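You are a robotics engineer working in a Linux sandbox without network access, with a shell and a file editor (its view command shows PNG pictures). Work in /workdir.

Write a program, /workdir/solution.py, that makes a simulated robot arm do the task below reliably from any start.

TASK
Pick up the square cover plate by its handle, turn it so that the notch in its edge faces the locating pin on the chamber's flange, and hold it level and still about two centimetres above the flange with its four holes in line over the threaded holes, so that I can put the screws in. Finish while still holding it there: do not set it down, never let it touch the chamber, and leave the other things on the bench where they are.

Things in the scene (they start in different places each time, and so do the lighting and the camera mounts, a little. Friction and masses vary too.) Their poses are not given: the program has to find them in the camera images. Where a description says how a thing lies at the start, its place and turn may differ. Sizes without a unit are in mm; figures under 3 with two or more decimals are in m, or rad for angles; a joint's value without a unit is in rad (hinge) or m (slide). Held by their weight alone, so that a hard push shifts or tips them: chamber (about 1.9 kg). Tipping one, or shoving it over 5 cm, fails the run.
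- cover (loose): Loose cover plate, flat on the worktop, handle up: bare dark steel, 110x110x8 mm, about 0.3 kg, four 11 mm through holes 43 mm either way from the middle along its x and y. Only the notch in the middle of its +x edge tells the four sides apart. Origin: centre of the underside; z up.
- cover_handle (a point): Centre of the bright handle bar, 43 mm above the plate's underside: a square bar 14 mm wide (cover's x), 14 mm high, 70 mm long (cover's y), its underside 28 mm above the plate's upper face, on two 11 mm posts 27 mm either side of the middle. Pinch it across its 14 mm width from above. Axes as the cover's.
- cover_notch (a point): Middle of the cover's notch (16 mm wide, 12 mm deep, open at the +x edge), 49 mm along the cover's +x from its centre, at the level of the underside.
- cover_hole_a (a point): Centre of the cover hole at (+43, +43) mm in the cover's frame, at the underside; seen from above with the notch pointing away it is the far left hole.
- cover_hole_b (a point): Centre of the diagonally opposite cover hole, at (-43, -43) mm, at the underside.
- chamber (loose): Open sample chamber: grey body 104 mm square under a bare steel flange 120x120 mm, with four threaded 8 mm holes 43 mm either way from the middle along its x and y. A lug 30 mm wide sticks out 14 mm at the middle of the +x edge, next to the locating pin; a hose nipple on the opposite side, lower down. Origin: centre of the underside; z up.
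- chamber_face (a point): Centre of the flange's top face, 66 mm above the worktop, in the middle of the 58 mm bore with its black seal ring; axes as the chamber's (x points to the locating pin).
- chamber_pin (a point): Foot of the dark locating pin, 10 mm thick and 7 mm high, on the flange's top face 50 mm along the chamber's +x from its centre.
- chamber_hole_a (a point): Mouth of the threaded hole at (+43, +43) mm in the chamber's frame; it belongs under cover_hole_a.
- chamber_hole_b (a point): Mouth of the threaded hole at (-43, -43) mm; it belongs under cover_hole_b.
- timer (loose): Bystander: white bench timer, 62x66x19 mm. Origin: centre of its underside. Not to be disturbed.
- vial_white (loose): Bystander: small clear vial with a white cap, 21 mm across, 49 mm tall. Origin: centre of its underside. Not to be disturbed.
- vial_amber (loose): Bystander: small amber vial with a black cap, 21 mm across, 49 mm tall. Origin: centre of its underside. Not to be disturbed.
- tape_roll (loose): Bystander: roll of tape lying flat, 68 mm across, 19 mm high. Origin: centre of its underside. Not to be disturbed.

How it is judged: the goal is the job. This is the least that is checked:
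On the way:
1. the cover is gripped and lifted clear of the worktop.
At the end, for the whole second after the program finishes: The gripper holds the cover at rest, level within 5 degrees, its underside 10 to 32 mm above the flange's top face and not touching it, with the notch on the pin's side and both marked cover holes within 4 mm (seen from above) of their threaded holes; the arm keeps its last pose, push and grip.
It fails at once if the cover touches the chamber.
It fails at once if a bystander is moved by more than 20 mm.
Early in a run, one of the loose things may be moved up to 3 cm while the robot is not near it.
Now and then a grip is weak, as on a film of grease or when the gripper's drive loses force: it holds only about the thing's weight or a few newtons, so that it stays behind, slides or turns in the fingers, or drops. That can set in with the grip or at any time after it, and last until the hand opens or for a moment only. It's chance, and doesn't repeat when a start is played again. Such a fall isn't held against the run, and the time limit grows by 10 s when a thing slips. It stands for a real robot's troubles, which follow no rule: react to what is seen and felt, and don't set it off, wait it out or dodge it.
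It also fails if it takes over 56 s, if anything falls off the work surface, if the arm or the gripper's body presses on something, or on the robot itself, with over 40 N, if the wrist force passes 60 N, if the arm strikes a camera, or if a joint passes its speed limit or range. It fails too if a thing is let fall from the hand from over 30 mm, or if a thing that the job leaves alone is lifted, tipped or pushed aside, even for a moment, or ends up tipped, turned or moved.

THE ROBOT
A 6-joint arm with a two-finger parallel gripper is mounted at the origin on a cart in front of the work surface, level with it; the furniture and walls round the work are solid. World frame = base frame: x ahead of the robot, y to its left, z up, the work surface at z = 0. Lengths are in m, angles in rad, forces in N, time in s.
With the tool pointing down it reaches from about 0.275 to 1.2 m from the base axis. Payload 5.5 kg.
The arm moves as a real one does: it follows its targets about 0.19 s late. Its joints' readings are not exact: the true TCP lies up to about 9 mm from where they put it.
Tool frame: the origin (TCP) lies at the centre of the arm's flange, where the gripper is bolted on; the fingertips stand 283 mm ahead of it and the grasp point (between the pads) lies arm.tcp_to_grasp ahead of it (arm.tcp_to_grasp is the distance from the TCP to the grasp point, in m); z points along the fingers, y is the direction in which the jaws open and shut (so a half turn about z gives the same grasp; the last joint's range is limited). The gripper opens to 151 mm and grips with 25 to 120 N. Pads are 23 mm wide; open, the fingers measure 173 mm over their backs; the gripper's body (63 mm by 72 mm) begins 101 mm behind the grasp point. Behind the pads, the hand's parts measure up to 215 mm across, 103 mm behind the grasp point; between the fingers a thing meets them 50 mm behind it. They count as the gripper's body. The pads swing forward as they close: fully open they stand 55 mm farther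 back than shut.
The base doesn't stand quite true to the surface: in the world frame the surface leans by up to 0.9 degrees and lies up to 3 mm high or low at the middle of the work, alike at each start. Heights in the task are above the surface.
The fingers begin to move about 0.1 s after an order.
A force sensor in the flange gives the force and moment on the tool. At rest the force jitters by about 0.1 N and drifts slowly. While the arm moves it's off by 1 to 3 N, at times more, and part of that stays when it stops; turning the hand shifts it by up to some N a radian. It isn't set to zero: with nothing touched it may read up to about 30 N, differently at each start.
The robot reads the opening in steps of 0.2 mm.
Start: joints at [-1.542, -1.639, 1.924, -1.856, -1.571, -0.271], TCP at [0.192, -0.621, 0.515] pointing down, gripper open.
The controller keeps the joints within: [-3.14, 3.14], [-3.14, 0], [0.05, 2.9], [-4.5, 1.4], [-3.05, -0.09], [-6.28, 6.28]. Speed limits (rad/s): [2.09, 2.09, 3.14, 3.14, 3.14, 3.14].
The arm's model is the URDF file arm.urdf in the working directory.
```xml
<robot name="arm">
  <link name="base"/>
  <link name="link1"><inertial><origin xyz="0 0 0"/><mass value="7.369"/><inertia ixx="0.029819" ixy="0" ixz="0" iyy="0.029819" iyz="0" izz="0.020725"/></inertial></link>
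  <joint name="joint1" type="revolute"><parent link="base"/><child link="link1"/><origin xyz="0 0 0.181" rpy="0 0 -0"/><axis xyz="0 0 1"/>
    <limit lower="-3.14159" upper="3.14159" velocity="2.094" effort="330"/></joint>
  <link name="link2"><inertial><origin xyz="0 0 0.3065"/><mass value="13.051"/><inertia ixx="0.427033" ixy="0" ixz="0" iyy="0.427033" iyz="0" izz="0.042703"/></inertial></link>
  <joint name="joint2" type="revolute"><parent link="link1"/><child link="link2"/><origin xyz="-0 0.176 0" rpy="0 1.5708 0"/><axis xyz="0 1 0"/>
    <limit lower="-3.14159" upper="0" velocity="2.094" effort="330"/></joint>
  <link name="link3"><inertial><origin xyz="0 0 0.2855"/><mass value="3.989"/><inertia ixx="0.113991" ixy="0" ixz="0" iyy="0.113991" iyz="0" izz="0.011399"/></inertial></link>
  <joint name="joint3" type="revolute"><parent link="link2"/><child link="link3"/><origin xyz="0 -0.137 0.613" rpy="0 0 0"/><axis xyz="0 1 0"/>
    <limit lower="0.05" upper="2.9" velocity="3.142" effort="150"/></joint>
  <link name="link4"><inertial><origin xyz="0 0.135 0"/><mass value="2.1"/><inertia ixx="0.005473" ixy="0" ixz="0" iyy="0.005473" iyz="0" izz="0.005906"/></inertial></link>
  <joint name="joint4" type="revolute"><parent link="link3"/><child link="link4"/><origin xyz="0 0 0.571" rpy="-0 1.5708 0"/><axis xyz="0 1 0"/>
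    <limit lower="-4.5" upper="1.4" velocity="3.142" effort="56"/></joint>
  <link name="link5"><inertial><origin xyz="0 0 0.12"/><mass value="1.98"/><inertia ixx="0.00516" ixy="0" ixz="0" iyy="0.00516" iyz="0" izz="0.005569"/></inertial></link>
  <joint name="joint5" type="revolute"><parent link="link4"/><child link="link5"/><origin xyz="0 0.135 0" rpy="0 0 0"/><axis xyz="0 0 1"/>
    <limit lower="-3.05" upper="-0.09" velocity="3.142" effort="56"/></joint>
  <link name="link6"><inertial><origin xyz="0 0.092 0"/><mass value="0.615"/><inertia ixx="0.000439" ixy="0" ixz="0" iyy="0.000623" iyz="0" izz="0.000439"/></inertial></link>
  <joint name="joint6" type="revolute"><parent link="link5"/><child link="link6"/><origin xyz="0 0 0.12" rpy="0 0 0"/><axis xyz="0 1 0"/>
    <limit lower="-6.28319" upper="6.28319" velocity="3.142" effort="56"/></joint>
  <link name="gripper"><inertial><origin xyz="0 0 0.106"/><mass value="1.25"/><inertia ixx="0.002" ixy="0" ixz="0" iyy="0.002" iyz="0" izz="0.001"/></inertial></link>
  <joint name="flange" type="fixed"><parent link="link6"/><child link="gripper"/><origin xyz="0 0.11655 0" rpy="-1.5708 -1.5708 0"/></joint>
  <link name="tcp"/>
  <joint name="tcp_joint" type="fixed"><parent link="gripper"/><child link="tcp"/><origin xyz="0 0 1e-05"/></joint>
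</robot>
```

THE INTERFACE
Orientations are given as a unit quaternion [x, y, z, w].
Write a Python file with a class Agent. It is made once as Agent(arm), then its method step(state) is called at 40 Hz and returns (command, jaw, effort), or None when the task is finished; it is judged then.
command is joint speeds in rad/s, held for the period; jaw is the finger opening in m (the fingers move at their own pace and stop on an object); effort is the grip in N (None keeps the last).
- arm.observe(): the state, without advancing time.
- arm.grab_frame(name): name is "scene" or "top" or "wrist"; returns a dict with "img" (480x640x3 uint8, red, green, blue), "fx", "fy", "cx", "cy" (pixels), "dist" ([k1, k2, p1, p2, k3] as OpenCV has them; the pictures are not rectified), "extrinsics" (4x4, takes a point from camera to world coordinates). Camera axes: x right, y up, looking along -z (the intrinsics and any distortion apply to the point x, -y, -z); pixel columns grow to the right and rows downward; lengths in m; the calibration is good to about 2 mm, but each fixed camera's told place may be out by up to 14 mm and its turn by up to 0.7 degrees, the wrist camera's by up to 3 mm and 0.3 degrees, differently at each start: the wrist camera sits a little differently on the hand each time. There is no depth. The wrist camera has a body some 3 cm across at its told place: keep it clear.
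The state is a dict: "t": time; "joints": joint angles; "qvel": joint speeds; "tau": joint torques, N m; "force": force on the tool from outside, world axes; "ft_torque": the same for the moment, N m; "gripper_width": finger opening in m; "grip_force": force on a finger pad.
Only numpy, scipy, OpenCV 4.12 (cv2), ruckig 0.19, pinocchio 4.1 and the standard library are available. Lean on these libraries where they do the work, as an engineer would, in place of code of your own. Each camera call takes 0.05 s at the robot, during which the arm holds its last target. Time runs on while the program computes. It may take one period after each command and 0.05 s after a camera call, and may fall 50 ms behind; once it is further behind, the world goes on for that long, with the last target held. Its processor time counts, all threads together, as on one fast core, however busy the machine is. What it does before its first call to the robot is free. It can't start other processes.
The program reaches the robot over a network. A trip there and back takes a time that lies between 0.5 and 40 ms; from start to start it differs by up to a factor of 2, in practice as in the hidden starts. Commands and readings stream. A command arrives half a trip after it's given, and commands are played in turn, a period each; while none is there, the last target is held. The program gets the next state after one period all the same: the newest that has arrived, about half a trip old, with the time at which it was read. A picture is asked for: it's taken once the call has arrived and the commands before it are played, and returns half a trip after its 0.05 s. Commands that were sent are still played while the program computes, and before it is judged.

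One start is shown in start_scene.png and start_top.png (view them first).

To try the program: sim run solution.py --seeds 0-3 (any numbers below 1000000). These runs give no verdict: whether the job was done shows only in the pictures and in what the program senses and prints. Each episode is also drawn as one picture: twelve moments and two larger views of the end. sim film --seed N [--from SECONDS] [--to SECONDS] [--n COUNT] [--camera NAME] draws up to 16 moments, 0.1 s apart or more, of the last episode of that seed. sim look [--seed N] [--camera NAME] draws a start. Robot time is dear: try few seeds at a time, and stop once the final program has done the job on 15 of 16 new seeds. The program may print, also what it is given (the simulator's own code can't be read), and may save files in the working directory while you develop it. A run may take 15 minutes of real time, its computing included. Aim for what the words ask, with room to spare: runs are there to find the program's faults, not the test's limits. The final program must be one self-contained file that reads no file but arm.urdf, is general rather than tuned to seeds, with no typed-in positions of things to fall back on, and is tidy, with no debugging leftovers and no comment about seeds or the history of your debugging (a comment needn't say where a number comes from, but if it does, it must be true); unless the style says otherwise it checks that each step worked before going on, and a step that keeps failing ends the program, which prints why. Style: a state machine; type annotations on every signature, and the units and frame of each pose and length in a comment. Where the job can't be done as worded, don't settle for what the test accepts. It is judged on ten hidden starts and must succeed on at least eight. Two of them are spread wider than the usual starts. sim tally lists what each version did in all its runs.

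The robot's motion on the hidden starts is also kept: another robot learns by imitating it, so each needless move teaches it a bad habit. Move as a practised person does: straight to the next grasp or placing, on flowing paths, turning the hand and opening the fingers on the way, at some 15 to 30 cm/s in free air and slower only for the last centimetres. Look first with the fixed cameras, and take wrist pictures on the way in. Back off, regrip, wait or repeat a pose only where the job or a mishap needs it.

View /workdir/start_scene.png

View /workdir/start_top.png

```bash
cd /workdir; ls -la; sim --help; sim run --help; sim film --help; sim look --help; python3 -V; nproc
```

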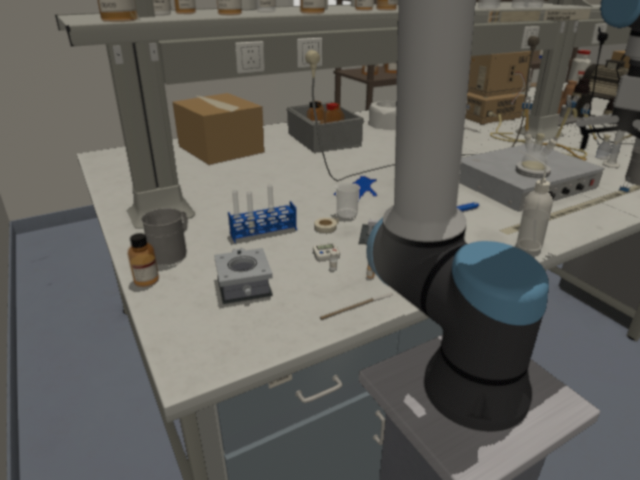

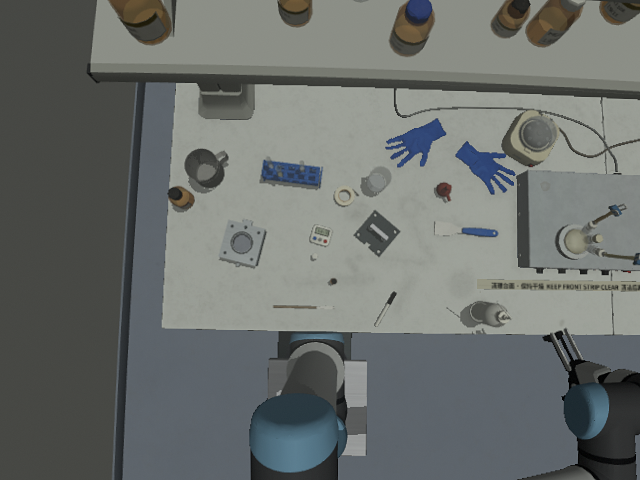

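```text
total 624
drwxr-xr-x  3 agent agent   4096 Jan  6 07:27 .
drwxr-xr-x 23 root  root    4096 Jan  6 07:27 ..
-rw-r--r--  1 agent agent   2861 Jan  1  1970 arm.urdf
drwxr-xr-x  2 agent agent   4096 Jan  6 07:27 pics
-rw-r--r--  1 agent agent 293767 Jan  1  1970 start_scene.png
-rw-r--r--  1 agent agent 325741 Jan  1  1970 start_top.png
usage: sim [-h] {run,look,film,tally} ...

positional arguments:
  {run,look,film,tally}

options:
  -h, --help            show this help message and exit
usage: sim run [-h] [--seeds SEEDS] [--film] program

positional arguments:
  program

options:
  -h, --help     show this help message and exit
  --seeds SEEDS
  --film
usage: sim film [-h] [--seed SEED] [--from START] [--to STOP] [--n N]
                [--camera CAMERA]

options:
  -h, --help       show this help message and exit
  --seed SEED
  --from START
  --to STOP
  --n N
  --camera CAMERA
usage: sim look [-h] [--seed SEED] [--camera CAMERA]

options:
  -h, --help       show this help message and exit
  --seed SEED
  --camera CAMERA
Python 3.13.15
4
```

```bash
cd /workdir; for s in 1 2 3 4 5 6; do sim look --seed $s --camera top; done; sim look --seed 1 --camera wrist; sim look --seed 1; ls pics; sim tally
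```

```text
picture: /workdir/pics/look_1.png
picture: /workdir/pics/look_2.png
picture: /workdir/pics/look_3.png
picture: /workdir/pics/look_4.png
picture: /workdir/pics/look_5.png
picture: /workdir/pics/look_6.png
picture: /workdir/pics/look_7.png
picture: /workdir/pics/look_8.png
look_1.png
look_2.png
look_3.png
look_4.png
look_5.png
look_6.png
look_7.png
look_8.png
no runs yet
```

```bash
cd /workdir; python3 -c "
import cv2,numpy as np
im=[cv2.imread(f'pics/look_{i}.png') for i in range(1,9)]
print([i.shape for i in im])
im=[cv2.resize(i,(640,480)) for i in im]
cv2.imwrite('m.png',np.vstack([np.hstack(im[:3]),np.hstack(im[3:6]),np.hstack(im[6:]+[im[0]*0])]))"
```

View /workdir/m.png

```text
[(480, 640, 3), (480, 640, 3), (480, 640, 3), (480, 640, 3), (480, 640, 3), (480, 640, 3), (480, 640, 3), (480, 640, 3)]
```

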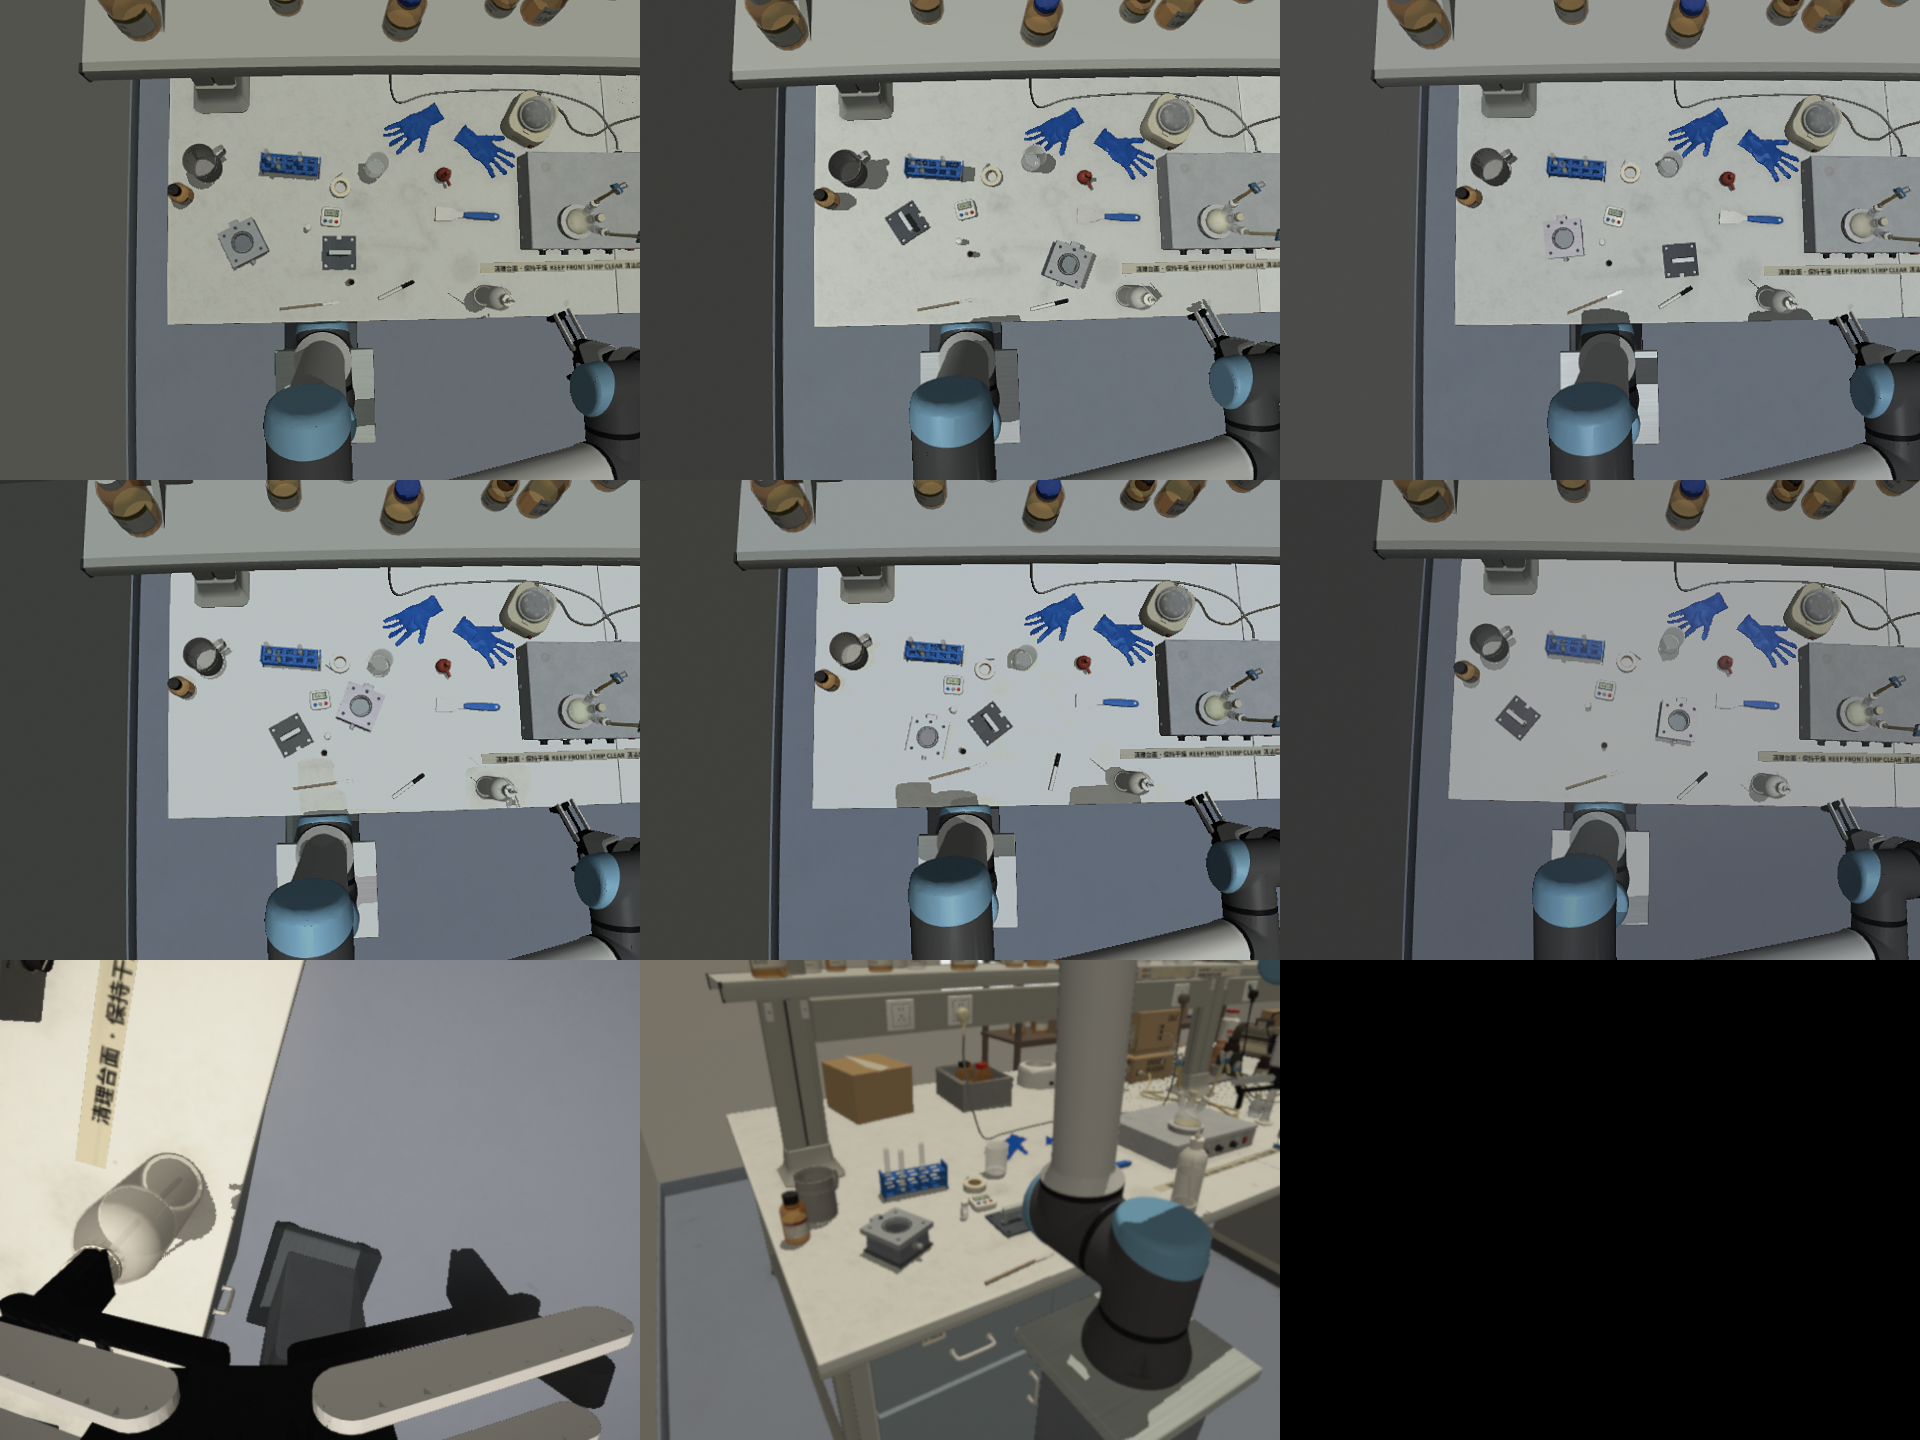

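```bash
cd /workdir; mkdir -p dev data; cat > dev/probe0.py <<'E'
import numpy as np, pickle, time
class Agent:
    def __init__(s, arm):
        s.arm=arm
        print([a for a in dir(arm) if not a.startswith('_')], arm.tcp_to_grasp)
    def step(s, st):
        fr={n:s.arm.grab_frame(n) for n in ('top','scene','wrist')}
        np.set_printoptions(precision=4,suppress=True)
        print(st)
        for n,f in fr.items(): print(n,{k:v for k,v in f.items() if k!='img'})
        pickle.dump((st,fr),open(f'/workdir/data/p0_{time.time():.3f}.pkl','wb'))
        return None
E
sim run dev/probe0.py --seeds 1-2; ls data pics
```

```text
seed 1: ran (1.46 s)
  peaks (forces smoothed over 0.04 s; joint_speed as a share of its limit): {'wrist_N': 0.02, 'joint_speed': 0.0}
  printed:
    ['IKError', 'grab_frame', 'observe', 'tcp_to_grasp'] 0.2652
    {'t': 0.0, 'joints': array([-1.542 , -1.6387,  1.9242, -1.8563, -1.5708, -0.271 ]), 'qvel': array([-0.0001,  0.0002, -0.0005,  0.0002,  0.0008,  0.0007]), 'tau': array([  0.1878, -41.2078, -46.9534,  -4.4747,   0.0022,   0.0101]), 'force': array([ 0.679 , -6.0875, -2.5334]), 'ft_torque': array([0.0156, 0.0011, 0.0118]), 'grip_force': 0.0, 'gripper_width': 0.150722}
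    top {'fx': 419.9211737486219, 'fy': 419.9211737486219, 'cx': 316.8345125640923, 'cy': 232.86919422638968, 'dist': array([-0.0485,  0.    ,  0.    ,  0.    ,  0.    ]), 'extrinsics': array([[-0.019 ,  0.9971, -0.0742,  0.4168],
           [-0.9998, -0.0184,  0.0083,  0.0441],
           [ 0.0069,  0.0743,  0.9972,  1.3724],
           [ 0.    ,  0.    ,  0.    ,  1.    ]])}
    scene {'fx': 479.1080897200054, 'fy': 479.1080897200054, 'cx': 323.495608616892, 'cy': 233.1559359690394, 'dist': array([-0.0397,  0.    ,  0.    ,  0.    ,  0.    ]), 'extrinsics': array([[-0.4883,  0.409 , -0.7709, -0.3903],
           [-0.8726, -0.2324,  0.4295,  0.574 ],
           [-0.0035,  0.8825,  0.4704,  0.6431],
           [ 0.    ,  0.    ,  0.    ,  1.    ]])}
    wrist {'fx': 428.39823277812945, 'fy': 428.39823277812945, 'cx': 316.4811885506486, 'cy': 241.11457437594115, 'dist': array([-0.0441,  0.    ,  0.    ,  0.    ,  0.    ]), 'extrinsics': array([[-0.9555,  0.2767,  0.1018,  0.205 ],
           [-0.2949, -0.8971, -0.3291, -0.7157],
           [ 0.0003, -0.3445,  0.9388,  0.455 ],
           [ 0.    ,  0.    ,  0.    ,  1.    ]])}
seed 2: ran (1.46 s)
  peaks (forces smoothed over 0.04 s; joint_speed as a share of its limit): {'wrist_N': 0.02, 'joint_speed': 0.0}
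  printed:
    ['IKError', 'grab_frame', 'observe', 'tcp_to_grasp'] 0.2652
    {'t': 0.0, 'joints': array([-1.542 , -1.6387,  1.9242, -1.8563, -1.5708, -0.271 ]), 'qvel': array([-0.0001, -0.0003,  0.0006,  0.0005,  0.0005, -0.0004]), 'tau': array([  0.1855, -41.2175, -46.9592,  -4.4766,  -0.0088,  -0.008 ]), 'force': array([-0.2616, -1.9086, -8.5195]), 'ft_torque': array([ 0.0431, -0.1289,  0.0284]), 'grip_force': 0.0, 'gripper_width': 0.150722}
    top {'fx': 419.9211737486219, 'fy': 419.9211737486219, 'cx': 316.8345125640923, 'cy': 232.86919422638968, 'dist': array([-0.0485,  0.    ,  0.    ,  0.    ,  0.    ]), 'extrinsics': array([[-0.0306,  0.9946, -0.0989,  0.41  ],
           [-0.9995, -0.0305,  0.0022,  0.0331],
           [-0.0008,  0.0989,  0.9951,  1.4103],
           [ 0.    ,  0.    ,  0.    ,  1.    ]])}
    scene {'fx': 479.1080897200054, 'fy': 479.1080897200054, 'cx': 323.495608616892, 'cy': 233.1559359690394, 'dist': array([-0.0397,  0.    ,  0.    ,  0.    ,  0.    ]), 'extrinsics': array([[-0.4969,  0.4146, -0.7624, -0.4172],
           [-0.8678, -0.2366,  0.437 ,  0.5594],
           [ 0.0008,  0.8787,  0.4774,  0.6488],
           [ 0.    ,  0.    ,  0.    ,  1.    ]])}
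    wrist {'fx': 428.39823277812945, 'fy': 428.39823277812945, 'cx': 316.4811885506486, 'cy': 241.11457437594115, 'dist': array([-0.0441,  0.    ,  0.    ,  0.    ,  0.    ]), 'extrinsics': array([[-0.9555,  0.2767,  0.1018,  0.205 ],
           [-0.2949, -0.8971, -0.3291, -0.7157],
           [ 0.0003, -0.3445,  0.9388,  0.455 ],
           [ 0.    ,  0.    ,  0.    ,  1.    ]])}
2 run
data:
p0_1799220785.271.pkl
p0_1799220785.300.pkl

pics:
look_1.png
look_2.png
look_3.png
look_4.png
look_5.png
look_6.png
look_7.png
look_8.png
```

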